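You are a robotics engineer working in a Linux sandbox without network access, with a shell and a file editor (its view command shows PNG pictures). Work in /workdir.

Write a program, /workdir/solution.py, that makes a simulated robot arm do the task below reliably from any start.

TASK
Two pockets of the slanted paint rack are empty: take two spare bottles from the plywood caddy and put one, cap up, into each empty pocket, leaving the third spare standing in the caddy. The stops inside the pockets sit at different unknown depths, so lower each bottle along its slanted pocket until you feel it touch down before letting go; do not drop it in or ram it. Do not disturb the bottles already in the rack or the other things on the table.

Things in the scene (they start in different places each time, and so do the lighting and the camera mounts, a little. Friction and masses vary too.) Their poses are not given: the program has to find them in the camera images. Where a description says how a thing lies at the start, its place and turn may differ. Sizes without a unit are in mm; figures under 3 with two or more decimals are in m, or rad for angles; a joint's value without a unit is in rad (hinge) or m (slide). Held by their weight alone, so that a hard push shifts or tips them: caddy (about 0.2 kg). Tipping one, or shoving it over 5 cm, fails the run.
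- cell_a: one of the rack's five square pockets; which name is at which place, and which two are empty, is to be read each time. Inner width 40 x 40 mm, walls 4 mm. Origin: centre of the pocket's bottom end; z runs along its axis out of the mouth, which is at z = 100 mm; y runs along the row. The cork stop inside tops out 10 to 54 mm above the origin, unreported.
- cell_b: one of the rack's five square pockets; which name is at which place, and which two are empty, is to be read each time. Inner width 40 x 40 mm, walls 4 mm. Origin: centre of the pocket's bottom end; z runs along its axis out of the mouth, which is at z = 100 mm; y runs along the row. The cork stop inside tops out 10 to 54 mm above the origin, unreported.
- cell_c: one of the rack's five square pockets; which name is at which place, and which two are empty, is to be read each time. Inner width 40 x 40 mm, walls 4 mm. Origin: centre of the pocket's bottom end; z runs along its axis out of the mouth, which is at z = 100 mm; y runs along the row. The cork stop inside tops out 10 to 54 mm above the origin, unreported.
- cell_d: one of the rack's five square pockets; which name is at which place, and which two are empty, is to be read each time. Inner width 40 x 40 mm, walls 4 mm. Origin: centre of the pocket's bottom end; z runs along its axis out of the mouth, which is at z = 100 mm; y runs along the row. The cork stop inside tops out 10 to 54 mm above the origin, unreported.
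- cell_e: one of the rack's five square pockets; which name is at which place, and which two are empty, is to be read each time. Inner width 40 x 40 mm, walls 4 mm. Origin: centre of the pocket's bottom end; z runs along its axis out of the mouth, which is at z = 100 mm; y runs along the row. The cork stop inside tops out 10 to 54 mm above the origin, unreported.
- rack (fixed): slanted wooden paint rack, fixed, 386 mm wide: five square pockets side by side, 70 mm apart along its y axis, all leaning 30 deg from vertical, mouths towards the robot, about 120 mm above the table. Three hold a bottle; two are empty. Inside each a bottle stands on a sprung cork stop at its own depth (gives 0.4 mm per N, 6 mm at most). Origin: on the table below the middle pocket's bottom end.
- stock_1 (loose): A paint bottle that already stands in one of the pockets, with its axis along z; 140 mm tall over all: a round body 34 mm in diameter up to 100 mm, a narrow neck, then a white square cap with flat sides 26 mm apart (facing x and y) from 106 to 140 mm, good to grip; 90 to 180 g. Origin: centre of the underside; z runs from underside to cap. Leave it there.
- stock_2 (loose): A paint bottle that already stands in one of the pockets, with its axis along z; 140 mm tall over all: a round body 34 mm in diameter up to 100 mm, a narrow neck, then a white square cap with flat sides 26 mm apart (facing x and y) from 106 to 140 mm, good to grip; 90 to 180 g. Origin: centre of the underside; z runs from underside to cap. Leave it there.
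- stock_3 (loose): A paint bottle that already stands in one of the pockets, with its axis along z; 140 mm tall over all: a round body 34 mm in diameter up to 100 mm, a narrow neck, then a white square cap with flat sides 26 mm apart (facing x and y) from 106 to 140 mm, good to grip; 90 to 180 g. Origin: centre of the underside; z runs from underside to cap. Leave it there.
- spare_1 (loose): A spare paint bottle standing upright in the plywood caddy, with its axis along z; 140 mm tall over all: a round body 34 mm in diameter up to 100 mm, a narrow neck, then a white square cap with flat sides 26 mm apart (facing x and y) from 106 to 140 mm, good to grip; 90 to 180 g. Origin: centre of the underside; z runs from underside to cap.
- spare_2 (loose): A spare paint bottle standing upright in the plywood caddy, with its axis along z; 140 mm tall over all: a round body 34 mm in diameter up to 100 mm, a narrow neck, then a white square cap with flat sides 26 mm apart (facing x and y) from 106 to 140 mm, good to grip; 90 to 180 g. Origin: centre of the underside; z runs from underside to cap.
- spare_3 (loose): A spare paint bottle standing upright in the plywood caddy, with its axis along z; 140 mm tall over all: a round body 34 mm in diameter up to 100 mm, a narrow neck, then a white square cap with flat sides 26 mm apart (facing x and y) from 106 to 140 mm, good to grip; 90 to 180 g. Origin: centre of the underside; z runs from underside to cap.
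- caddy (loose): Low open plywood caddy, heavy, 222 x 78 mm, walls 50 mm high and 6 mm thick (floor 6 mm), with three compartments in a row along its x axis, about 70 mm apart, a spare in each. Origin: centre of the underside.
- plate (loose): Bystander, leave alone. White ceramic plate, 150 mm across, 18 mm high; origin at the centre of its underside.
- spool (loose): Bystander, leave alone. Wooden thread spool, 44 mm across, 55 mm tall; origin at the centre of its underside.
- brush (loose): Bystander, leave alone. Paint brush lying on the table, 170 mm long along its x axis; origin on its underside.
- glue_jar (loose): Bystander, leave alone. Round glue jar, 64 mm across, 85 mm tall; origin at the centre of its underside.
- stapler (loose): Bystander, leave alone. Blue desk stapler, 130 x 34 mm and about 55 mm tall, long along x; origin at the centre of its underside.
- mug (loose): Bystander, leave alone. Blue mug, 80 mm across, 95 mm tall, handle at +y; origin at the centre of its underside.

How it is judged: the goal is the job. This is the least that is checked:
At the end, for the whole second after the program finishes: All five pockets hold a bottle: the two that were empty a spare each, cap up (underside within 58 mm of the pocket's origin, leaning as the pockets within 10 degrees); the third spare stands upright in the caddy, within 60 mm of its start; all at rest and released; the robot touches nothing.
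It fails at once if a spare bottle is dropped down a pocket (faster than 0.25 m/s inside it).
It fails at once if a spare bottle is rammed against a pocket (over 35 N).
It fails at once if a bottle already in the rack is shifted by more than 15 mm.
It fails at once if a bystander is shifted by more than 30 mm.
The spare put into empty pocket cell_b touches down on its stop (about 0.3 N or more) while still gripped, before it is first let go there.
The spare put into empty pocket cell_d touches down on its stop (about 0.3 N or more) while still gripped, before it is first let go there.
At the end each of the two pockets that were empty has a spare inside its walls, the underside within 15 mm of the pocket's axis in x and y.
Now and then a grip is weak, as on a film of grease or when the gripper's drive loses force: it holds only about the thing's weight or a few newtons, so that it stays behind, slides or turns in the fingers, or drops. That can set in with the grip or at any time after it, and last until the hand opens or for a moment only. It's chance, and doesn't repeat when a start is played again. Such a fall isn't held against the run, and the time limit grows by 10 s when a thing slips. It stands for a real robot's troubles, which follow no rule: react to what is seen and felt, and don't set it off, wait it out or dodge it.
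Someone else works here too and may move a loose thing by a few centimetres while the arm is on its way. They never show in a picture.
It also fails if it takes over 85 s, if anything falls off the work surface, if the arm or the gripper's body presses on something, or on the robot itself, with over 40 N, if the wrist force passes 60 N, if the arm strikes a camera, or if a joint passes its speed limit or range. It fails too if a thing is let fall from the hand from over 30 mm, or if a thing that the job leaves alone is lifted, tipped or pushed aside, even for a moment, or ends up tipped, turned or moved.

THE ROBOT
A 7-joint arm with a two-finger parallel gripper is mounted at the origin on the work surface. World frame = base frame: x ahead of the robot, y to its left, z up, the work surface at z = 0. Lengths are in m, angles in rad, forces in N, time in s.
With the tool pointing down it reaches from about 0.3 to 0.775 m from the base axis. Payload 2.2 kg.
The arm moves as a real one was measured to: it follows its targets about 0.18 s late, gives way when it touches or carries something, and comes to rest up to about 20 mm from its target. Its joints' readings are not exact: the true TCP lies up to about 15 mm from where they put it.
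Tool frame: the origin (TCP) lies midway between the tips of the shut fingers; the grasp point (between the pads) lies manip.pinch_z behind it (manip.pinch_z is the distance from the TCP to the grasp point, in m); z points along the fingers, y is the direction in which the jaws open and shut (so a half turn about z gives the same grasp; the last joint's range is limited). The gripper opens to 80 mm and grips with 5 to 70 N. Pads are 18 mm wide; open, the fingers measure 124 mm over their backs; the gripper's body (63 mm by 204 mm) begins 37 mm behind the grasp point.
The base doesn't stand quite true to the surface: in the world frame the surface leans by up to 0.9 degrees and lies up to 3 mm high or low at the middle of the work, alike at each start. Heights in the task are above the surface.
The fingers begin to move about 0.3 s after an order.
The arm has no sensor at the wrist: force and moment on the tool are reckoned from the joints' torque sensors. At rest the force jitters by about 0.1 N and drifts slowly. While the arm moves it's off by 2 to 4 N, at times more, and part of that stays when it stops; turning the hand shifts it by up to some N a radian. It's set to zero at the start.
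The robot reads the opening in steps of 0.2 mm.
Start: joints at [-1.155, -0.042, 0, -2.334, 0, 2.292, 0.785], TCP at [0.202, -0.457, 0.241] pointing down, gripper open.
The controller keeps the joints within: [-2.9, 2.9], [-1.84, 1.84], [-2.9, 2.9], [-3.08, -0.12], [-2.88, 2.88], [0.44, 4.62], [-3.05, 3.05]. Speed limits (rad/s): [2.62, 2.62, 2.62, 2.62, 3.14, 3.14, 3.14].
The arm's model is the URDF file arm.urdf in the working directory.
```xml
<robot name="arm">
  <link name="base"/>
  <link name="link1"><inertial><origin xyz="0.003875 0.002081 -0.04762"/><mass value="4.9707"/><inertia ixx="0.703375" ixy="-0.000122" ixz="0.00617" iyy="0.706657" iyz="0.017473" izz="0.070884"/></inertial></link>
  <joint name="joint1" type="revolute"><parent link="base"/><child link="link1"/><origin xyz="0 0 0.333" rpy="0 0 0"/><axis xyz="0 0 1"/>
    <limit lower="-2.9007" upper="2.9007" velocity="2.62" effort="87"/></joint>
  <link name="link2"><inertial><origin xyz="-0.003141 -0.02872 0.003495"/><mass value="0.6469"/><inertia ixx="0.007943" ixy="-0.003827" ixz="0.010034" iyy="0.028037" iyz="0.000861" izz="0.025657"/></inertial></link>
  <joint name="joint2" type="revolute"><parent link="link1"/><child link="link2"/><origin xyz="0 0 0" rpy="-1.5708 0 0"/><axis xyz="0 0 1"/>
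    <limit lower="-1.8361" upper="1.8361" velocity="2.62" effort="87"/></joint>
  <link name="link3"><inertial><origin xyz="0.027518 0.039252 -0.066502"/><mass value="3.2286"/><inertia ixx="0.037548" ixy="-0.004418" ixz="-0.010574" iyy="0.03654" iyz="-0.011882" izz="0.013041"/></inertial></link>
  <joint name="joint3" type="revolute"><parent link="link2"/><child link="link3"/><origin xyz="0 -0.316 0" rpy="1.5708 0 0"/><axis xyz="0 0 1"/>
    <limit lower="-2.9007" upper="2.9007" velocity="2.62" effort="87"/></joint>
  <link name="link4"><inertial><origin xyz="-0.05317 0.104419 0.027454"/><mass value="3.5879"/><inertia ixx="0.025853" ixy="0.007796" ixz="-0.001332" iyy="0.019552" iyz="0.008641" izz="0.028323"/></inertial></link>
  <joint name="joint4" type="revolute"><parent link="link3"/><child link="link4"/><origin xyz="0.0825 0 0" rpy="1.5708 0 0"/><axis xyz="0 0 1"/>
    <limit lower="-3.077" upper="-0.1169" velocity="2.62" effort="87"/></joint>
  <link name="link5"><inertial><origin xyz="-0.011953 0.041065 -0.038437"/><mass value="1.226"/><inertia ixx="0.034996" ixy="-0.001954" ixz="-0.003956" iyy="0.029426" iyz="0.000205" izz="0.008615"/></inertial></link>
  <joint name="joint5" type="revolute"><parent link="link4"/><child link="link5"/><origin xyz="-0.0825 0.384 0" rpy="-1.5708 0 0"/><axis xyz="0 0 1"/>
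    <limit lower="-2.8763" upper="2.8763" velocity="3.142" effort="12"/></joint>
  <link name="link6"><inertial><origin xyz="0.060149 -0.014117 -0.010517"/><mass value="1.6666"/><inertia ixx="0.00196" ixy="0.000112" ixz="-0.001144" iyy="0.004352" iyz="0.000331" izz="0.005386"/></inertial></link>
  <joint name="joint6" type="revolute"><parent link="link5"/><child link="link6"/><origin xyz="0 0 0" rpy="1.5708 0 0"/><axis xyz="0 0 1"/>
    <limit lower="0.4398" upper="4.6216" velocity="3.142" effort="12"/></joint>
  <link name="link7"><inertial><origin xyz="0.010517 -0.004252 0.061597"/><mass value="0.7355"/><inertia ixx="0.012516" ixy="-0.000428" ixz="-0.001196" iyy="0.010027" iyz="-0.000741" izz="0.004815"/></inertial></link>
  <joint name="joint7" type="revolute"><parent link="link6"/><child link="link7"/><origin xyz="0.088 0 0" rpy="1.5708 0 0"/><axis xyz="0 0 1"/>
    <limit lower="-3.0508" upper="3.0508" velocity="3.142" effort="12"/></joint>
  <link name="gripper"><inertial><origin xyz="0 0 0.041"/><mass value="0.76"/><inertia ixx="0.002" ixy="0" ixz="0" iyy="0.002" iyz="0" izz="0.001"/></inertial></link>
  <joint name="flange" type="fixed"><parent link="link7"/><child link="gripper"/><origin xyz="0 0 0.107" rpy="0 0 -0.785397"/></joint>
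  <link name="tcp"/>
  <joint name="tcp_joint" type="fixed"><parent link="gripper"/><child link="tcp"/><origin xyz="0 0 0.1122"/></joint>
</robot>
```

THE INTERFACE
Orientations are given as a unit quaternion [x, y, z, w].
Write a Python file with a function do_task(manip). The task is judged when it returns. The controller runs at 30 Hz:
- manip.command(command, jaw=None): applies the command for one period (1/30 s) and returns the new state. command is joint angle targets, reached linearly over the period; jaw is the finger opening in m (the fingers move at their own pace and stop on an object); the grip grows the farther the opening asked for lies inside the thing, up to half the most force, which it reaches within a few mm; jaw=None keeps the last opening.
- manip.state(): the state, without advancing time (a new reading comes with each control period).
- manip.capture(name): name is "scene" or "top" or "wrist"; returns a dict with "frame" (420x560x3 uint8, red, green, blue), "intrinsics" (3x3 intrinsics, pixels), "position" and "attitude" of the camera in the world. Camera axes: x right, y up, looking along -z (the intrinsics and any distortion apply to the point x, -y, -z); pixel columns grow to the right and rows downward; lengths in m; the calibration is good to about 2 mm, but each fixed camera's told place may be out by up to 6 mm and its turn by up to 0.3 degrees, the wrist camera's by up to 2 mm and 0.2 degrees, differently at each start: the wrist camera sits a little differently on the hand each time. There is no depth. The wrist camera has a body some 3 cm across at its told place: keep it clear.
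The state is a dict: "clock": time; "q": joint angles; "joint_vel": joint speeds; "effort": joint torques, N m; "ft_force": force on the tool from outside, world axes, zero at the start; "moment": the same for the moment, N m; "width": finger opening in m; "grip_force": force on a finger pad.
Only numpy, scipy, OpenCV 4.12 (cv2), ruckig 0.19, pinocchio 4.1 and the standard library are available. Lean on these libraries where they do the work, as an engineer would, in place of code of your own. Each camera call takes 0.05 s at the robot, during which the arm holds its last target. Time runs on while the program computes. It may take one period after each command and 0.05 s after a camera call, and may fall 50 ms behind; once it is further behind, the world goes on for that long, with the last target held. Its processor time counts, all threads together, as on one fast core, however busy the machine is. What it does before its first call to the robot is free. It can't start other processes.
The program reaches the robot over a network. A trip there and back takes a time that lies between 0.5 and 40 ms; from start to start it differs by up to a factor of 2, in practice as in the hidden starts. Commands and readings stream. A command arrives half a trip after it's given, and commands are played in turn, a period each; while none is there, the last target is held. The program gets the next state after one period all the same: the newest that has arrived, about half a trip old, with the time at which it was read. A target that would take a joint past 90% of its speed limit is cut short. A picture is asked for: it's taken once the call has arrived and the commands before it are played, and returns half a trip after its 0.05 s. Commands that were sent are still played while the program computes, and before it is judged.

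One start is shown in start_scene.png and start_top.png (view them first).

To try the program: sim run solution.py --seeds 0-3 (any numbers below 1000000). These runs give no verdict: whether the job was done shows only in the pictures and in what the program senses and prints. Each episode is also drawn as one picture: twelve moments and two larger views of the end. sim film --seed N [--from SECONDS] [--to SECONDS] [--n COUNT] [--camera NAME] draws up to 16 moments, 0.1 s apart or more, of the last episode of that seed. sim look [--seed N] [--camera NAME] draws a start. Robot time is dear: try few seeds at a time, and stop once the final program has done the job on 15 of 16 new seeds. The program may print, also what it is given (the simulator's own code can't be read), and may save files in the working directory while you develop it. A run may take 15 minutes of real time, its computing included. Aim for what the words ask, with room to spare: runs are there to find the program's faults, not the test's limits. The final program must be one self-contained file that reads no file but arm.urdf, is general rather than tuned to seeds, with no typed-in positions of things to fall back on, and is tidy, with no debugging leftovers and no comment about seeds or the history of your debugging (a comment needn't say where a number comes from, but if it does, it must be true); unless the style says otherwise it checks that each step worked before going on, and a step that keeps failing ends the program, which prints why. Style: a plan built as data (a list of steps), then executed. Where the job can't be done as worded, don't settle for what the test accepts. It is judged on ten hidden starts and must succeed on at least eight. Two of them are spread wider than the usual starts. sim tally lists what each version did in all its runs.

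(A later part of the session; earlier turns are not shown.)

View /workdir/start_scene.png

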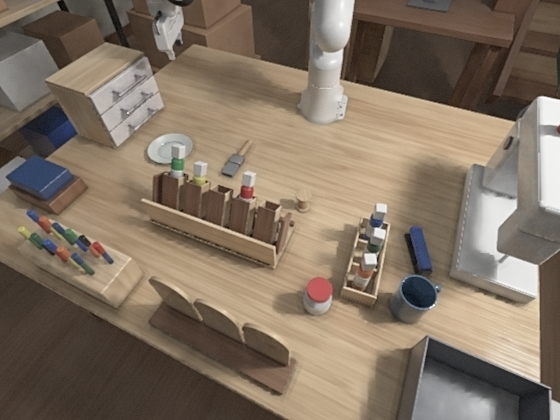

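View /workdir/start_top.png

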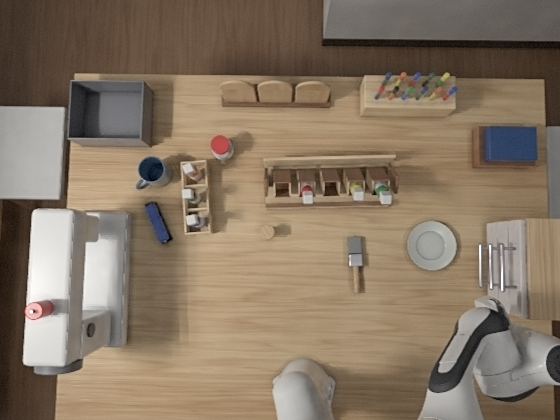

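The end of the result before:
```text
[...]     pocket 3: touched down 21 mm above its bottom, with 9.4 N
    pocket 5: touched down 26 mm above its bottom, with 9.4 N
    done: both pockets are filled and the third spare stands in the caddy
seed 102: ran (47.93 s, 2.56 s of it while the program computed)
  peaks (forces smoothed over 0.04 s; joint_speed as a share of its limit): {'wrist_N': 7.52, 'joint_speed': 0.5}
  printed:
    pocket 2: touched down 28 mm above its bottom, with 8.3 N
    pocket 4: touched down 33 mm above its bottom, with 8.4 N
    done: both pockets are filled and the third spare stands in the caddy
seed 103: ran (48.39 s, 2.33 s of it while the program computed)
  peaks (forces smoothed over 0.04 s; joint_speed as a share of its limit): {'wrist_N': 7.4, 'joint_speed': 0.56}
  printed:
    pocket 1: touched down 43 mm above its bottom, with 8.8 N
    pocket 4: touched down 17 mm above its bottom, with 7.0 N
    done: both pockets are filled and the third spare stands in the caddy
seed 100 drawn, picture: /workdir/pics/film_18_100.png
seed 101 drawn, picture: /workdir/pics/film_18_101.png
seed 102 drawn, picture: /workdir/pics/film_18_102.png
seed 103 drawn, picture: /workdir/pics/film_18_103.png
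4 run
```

```bash
cd /workdir; sim run solution.py --seeds 104-107; cat > dev/ends.py <<'E'
import sys,glob,cv2,numpy as np,os
out=[]
for s in sys.argv[1:]:
    f=max(glob.glob(f'pics/film_*_{s}.png'),key=os.path.getmtime); im=cv2.imread(f)
    z=lambda x:cv2.resize(x,(400,300),interpolation=cv2.INTER_CUBIC)
    r=np.hstack([z(im[25:205,45:285]),z(im[475:655,945:1185]),z(im[675:,:600]),z(im[760:1030,720:1080])]); cv2.putText(r,s,(5,25),0,.8,(0,255,0),2); out.append(r)
cv2.imwrite('m.png',np.vstack(out))
E
python3 dev/ends.py 100 101 102 103 104 105 106 107
```

View /workdir/m.png

```text
seed 104: ran (48.68 s, 2.13 s of it while the program computed)
  peaks (forces smoothed over 0.04 s; joint_speed as a share of its limit): {'wrist_N': 8.71, 'joint_speed': 0.52}
  printed:
    pocket 1: touched down 7 mm above its bottom, with 8.4 N
    pocket 3: touched down 17 mm above its bottom, with 6.9 N
    done: both pockets are filled and the third spare stands in the caddy
seed 105: ran (47.81 s, 2.69 s of it while the program computed)
  peaks (forces smoothed over 0.04 s; joint_speed as a share of its limit): {'wrist_N': 6.92, 'joint_speed': 0.54}
  printed:
    pocket 4: touched down 29 mm above its bottom, with 7.9 N
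    pocket 5: touched down 18 mm above its bottom, with 7.3 N
    done: both pockets are filled and the third spare stands in the caddy
seed 106: ran (50.0 s, 2.98 s of it while the program computed)
  peaks (forces smoothed over 0.04 s; joint_speed as a share of its limit): {'wrist_N': 8.7, 'joint_speed': 0.57}
  printed:
    pocket 1: touched down 43 mm above its bottom, with 9.1 N
    pocket 2: touched down 18 mm above its bottom, with 6.9 N
    done: both pockets are filled and the third spare stands in the caddy
seed 107: ran (49.33 s, 3.23 s of it while the program computed)
  peaks (forces smoothed over 0.04 s; joint_speed as a share of its limit): {'wrist_N': 9.37, 'joint_speed': 0.5}
  printed:
    pocket 3: touched down 10 mm above its bottom, with 8.5 N
    pocket 4: touched down 13 mm above its bottom, with 9.7 N
    done: both pockets are filled and the third spare stands in the caddy
seed 104 drawn, picture: /workdir/pics/film_22_104.png
seed 105 drawn, picture: /workdir/pics/film_22_105.png
seed 106 drawn, picture: /workdir/pics/film_22_106.png
seed 107 drawn, picture: /workdir/pics/film_22_107.png
4 run
```

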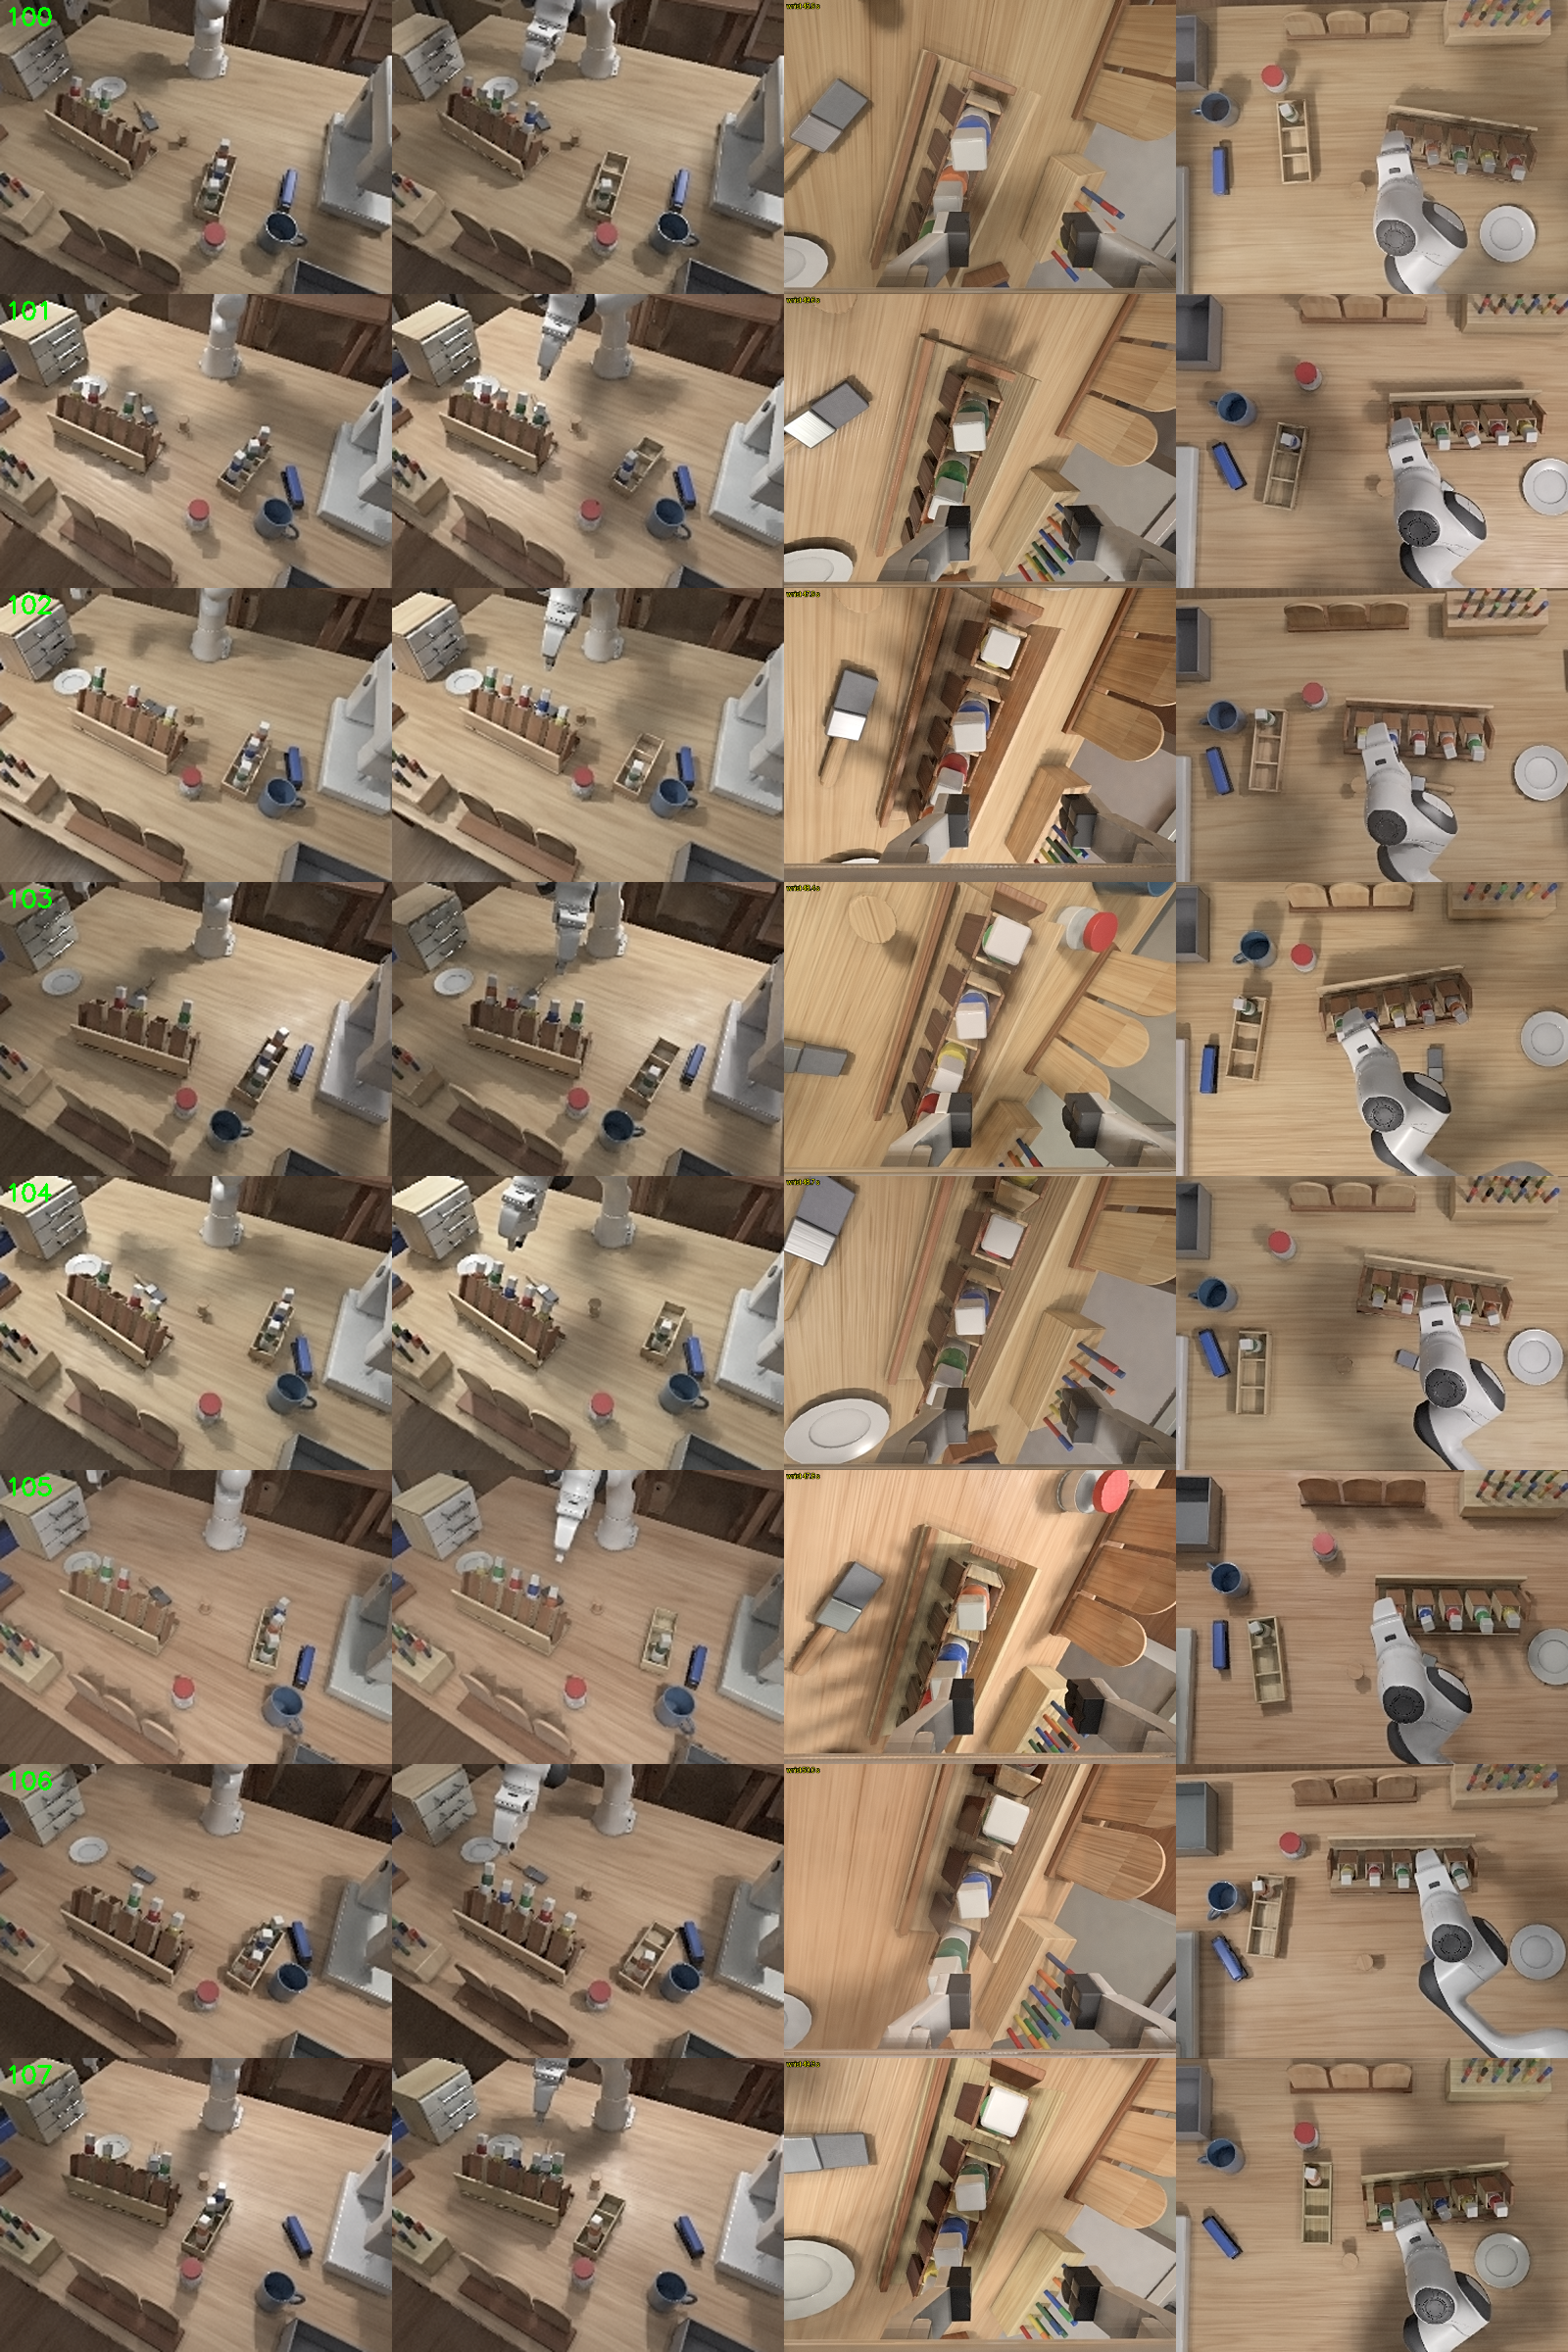

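```bash
cd /workdir; sim run solution.py --seeds 108-111; sim run solution.py --seeds 112-115; python3 dev/ends.py 108 109 110 111 112 113 114 115; f=$(sim film --seed 102 --from 19.5 --to 23.2 --n 16 --camera wrist | awk '{print $2}'); cp $f m2.png
```

View /workdir/m.png

View /workdir/m2.png

```text
seed 108: ran (48.52 s, 2.85 s of it while the program computed)
  peaks (forces smoothed over 0.04 s; joint_speed as a share of its limit): {'wrist_N': 8.16, 'joint_speed': 0.55}
  printed:
    pocket 1: touched down 11 mm above its bottom, with 6.9 N
    pocket 2: touched down 22 mm above its bottom, with 7.3 N
    done: both pockets are filled and the third spare stands in the caddy
seed 109: ran (51.28 s, 3.7 s of it while the program computed)
  peaks (forces smoothed over 0.04 s; joint_speed as a share of its limit): {'wrist_N': 9.26, 'joint_speed': 0.56}
  printed:
    pocket 2: touched down 19 mm above its bottom, with 8.7 N
    pocket 4: touched down 6 mm above its bottom, with 8.0 N
    done: both pockets are filled and the third spare stands in the caddy
seed 110: ran (52.98 s, 2.7 s of it while the program computed)
  peaks (forces smoothed over 0.04 s; joint_speed as a share of its limit): {'wrist_N': 9.91, 'joint_speed': 0.52}
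  printed:
    7.4 s, grip spare 1: the grip is weak
    pocket 2: touched down 37 mm above its bottom, with 8.0 N
    pocket 3: touched down 17 mm above its bottom, with 9.7 N
    done: both pockets are filled and the third spare stands in the caddy
seed 111: ran (52.23 s, 2.46 s of it while the program computed)
  peaks (forces smoothed over 0.04 s; joint_speed as a share of its limit): {'wrist_N': 10.11, 'joint_speed': 0.54}
  printed:
    pocket 2: touched down 26 mm above its bottom, with 7.5 N
    30.6 s, grip spare 2: the grip is weak
    pocket 4: touched down 38 mm above its bottom, with 10.0 N
    done: both pockets are filled and the third spare stands in the caddy
seed 108 drawn, picture: /workdir/pics/film_26_108.png
seed 109 drawn, picture: /workdir/pics/film_26_109.png
seed 110 drawn, picture: /workdir/pics/film_26_110.png
seed 111 drawn, picture: /workdir/pics/film_26_111.png
4 run
seed 112: ran (46.49 s, 2.73 s of it while the program computed)
  peaks (forces smoothed over 0.04 s; joint_speed as a share of its limit): {'wrist_N': 9.8, 'joint_speed': 0.48}
  printed:
    pocket 4: touched down 43 mm above its bottom, with 8.2 N
    pocket 5: touched down 22 mm above its bottom, with 8.9 N
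    done: both pockets are filled and the third spare stands in the caddy
seed 113: ran (47.45 s, 2.92 s of it while the program computed)
  peaks (forces smoothed over 0.04 s; joint_speed as a share of its limit): {'wrist_N': 9.27, 'joint_speed': 0.5}
  printed:
    pocket 3: touched down 11 mm above its bottom, with 9.2 N
    pocket 5: touched down 20 mm above its bottom, with 7.7 N
    done: both pockets are filled and the third spare stands in the caddy
seed 114: ran (47.19 s, 2.42 s of it while the program computed)
  peaks (forces smoothed over 0.04 s; joint_speed as a share of its limit): {'wrist_N': 11.31, 'joint_speed': 0.55}
  printed:
    pocket 2: touched down 50 mm above its bottom, with 6.1 N
    pocket 4: touched down 7 mm above its bottom, with 9.3 N
    done: both pockets are filled and the third spare stands in the caddy
seed 115: ran (48.59 s, 2.96 s of it while the program computed)
  peaks (forces smoothed over 0.04 s; joint_speed as a share of its limit): {'wrist_N': 8.78, 'joint_speed': 0.54}
  printed:
    pocket 2: touched down 16 mm above its bottom, with 7.6 N
    pocket 5: touched down 33 mm above its bottom, with 8.5 N
    done: both pockets are filled and the third spare stands in the caddy
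seed 112 drawn, picture: /workdir/pics/film_30_112.png
seed 113 drawn, picture: /workdir/pics/film_30_113.png
seed 114 drawn, picture: /workdir/pics/film_30_114.png
seed 115 drawn, picture: /workdir/pics/film_30_115.png
4 run
```

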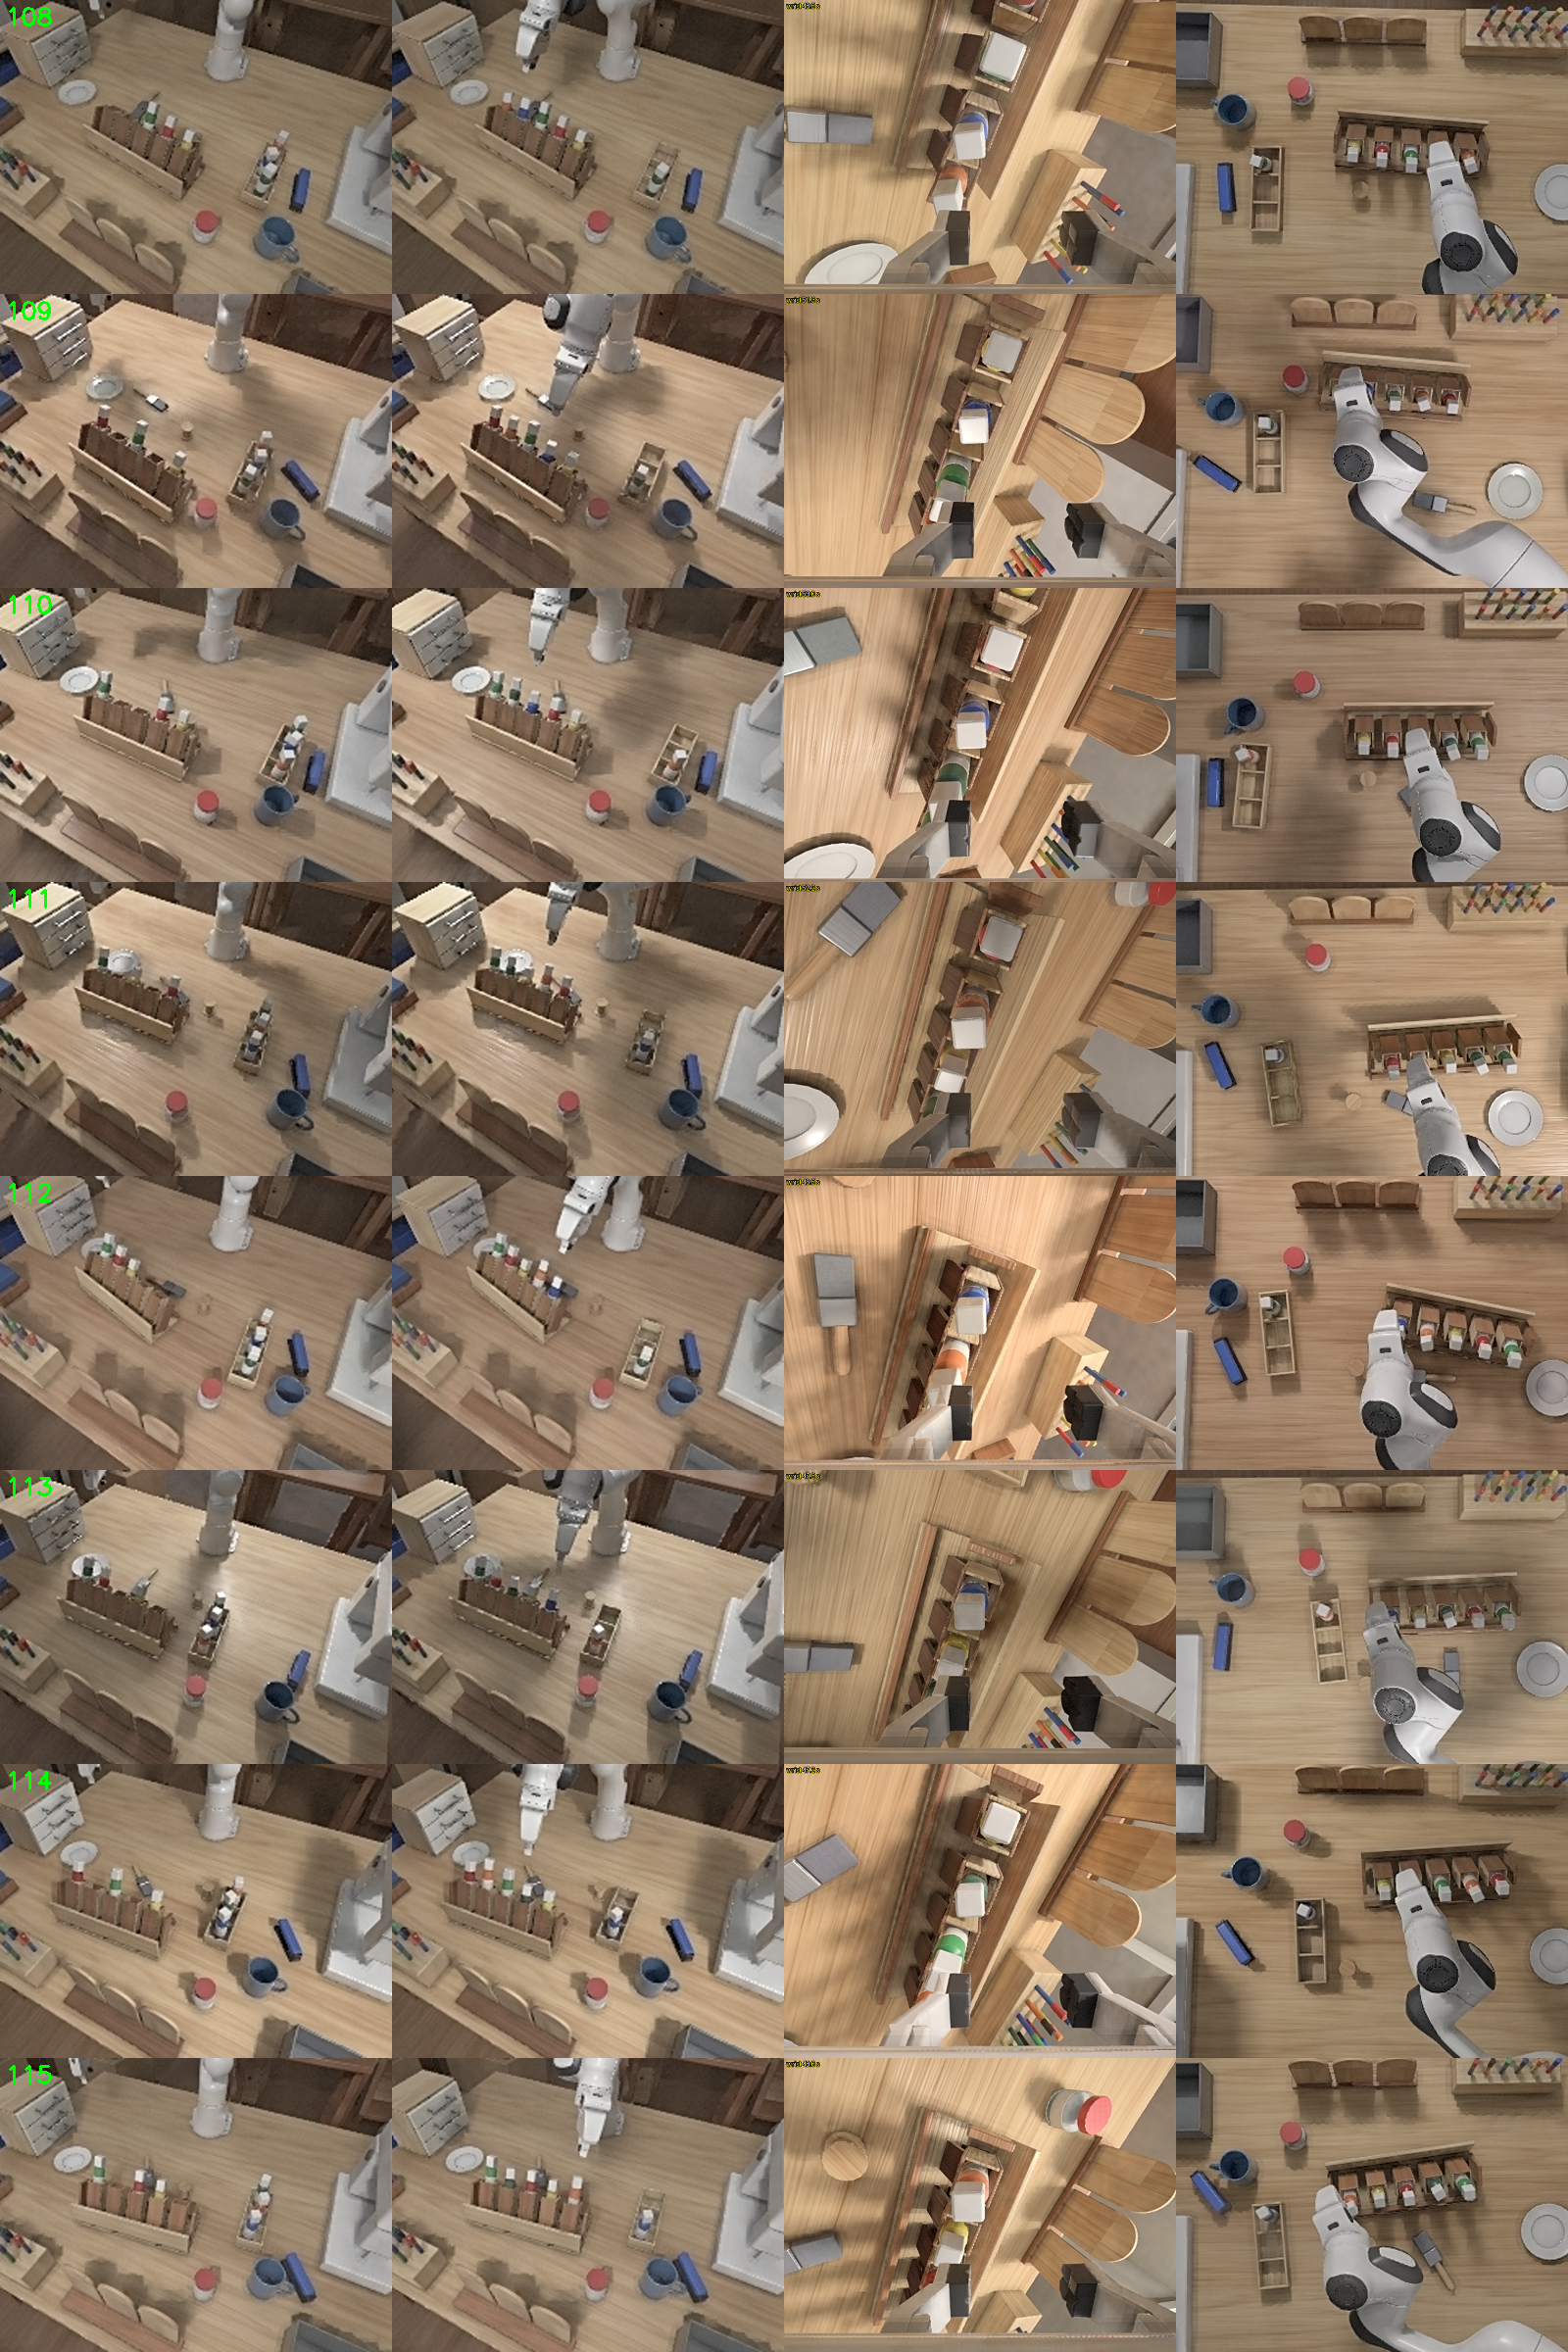

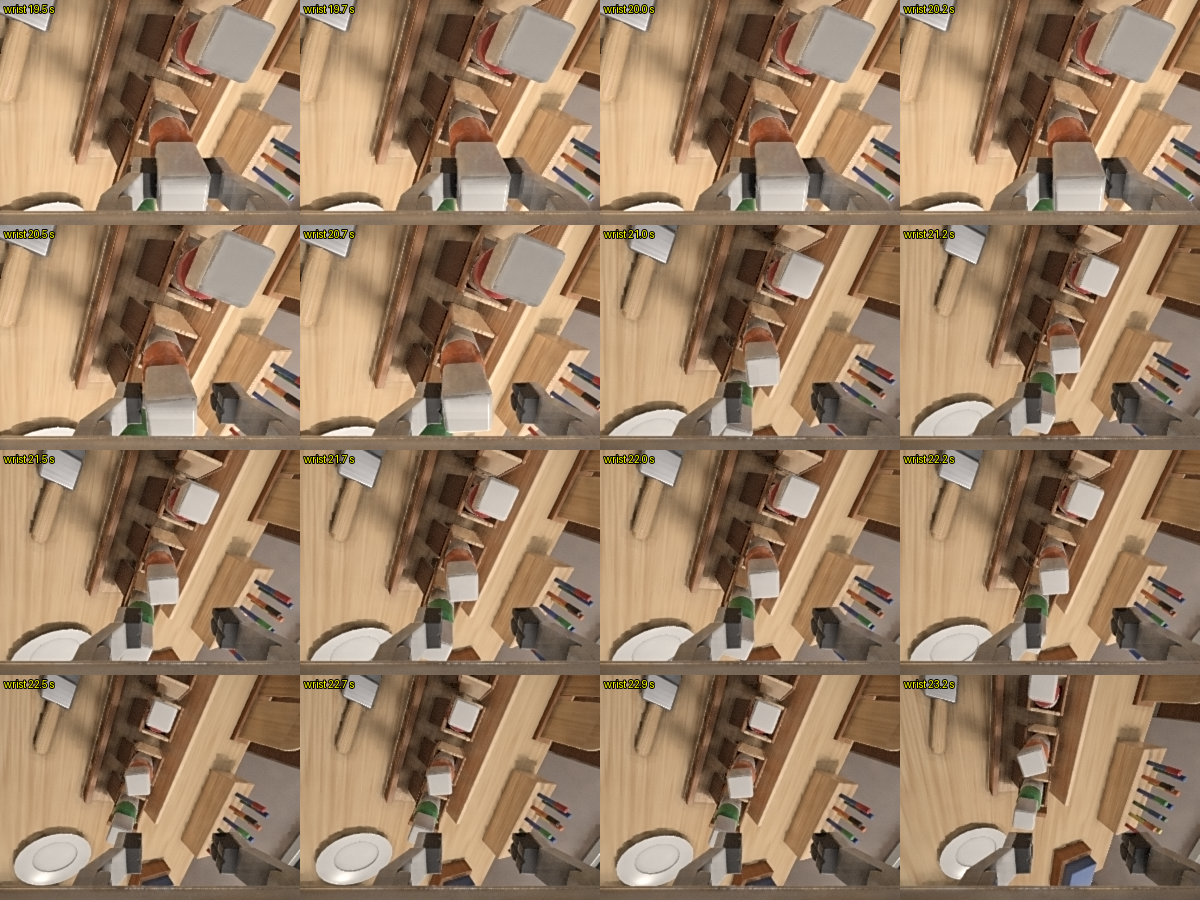

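```bash
cd /workdir && md5sum solution.py && wc -l solution.py && sim tally; grep -n -i -E "seed|debug|note\(|open\(|imwrite|savez" solution.py
```

```text
13884b25e319a652793013844543bd2d  solution.py
1252 solution.py
version 1, dev/ex1.py: 1 runs, on seeds 0; peak wrist force 1 N, highest fall 0 mm, largest shift of a thing to be left alone 0 mm
version 2, dev/try.py: 1 runs, on seeds 0; peak wrist force 13 N, highest fall 0 mm, largest shift of a thing to be left alone 0 mm
version 3, dev/try.py: 2 runs, on seeds 1-2; peak wrist force 7 N, highest fall 0 mm, largest shift of a thing to be left alone 0 mm
version 4, dev/try.py: 4 runs, on seeds 2-5; peak wrist force 10 N, highest fall 0 mm, largest shift of a thing to be left alone 0 mm
version 5, dev/try_drop.py: 3 runs, on seeds 6-8; peak wrist force 3 N, highest fall 274 mm, largest shift of a thing to be left alone 22 mm
version 6, dev/try_drop.py: 2 runs, on seeds 6-7; peak wrist force 10 N, highest fall 256 mm, largest shift of a thing to be left alone 20 mm
version 7, dev/t1.py: 1 runs, on seeds 9; peak wrist force 9 N, highest fall 16 mm, largest shift of a thing to be left alone 0 mm
version 8, solution.py as it stands: 16 runs, on seeds 100-115; peak wrist force 11 N, highest fall 0 mm, largest shift of a thing to be left alone 0 mm
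168:        seeds = [start]
171:            seeds.append(np.array([bearing - 0.8 * swivel, lean, swivel, -2.5, roll, 2.2, wrap(spin)]))
173:        for seed in seeds:
174:            path = self.inverse(poses[0], seed, 30)[None]
```

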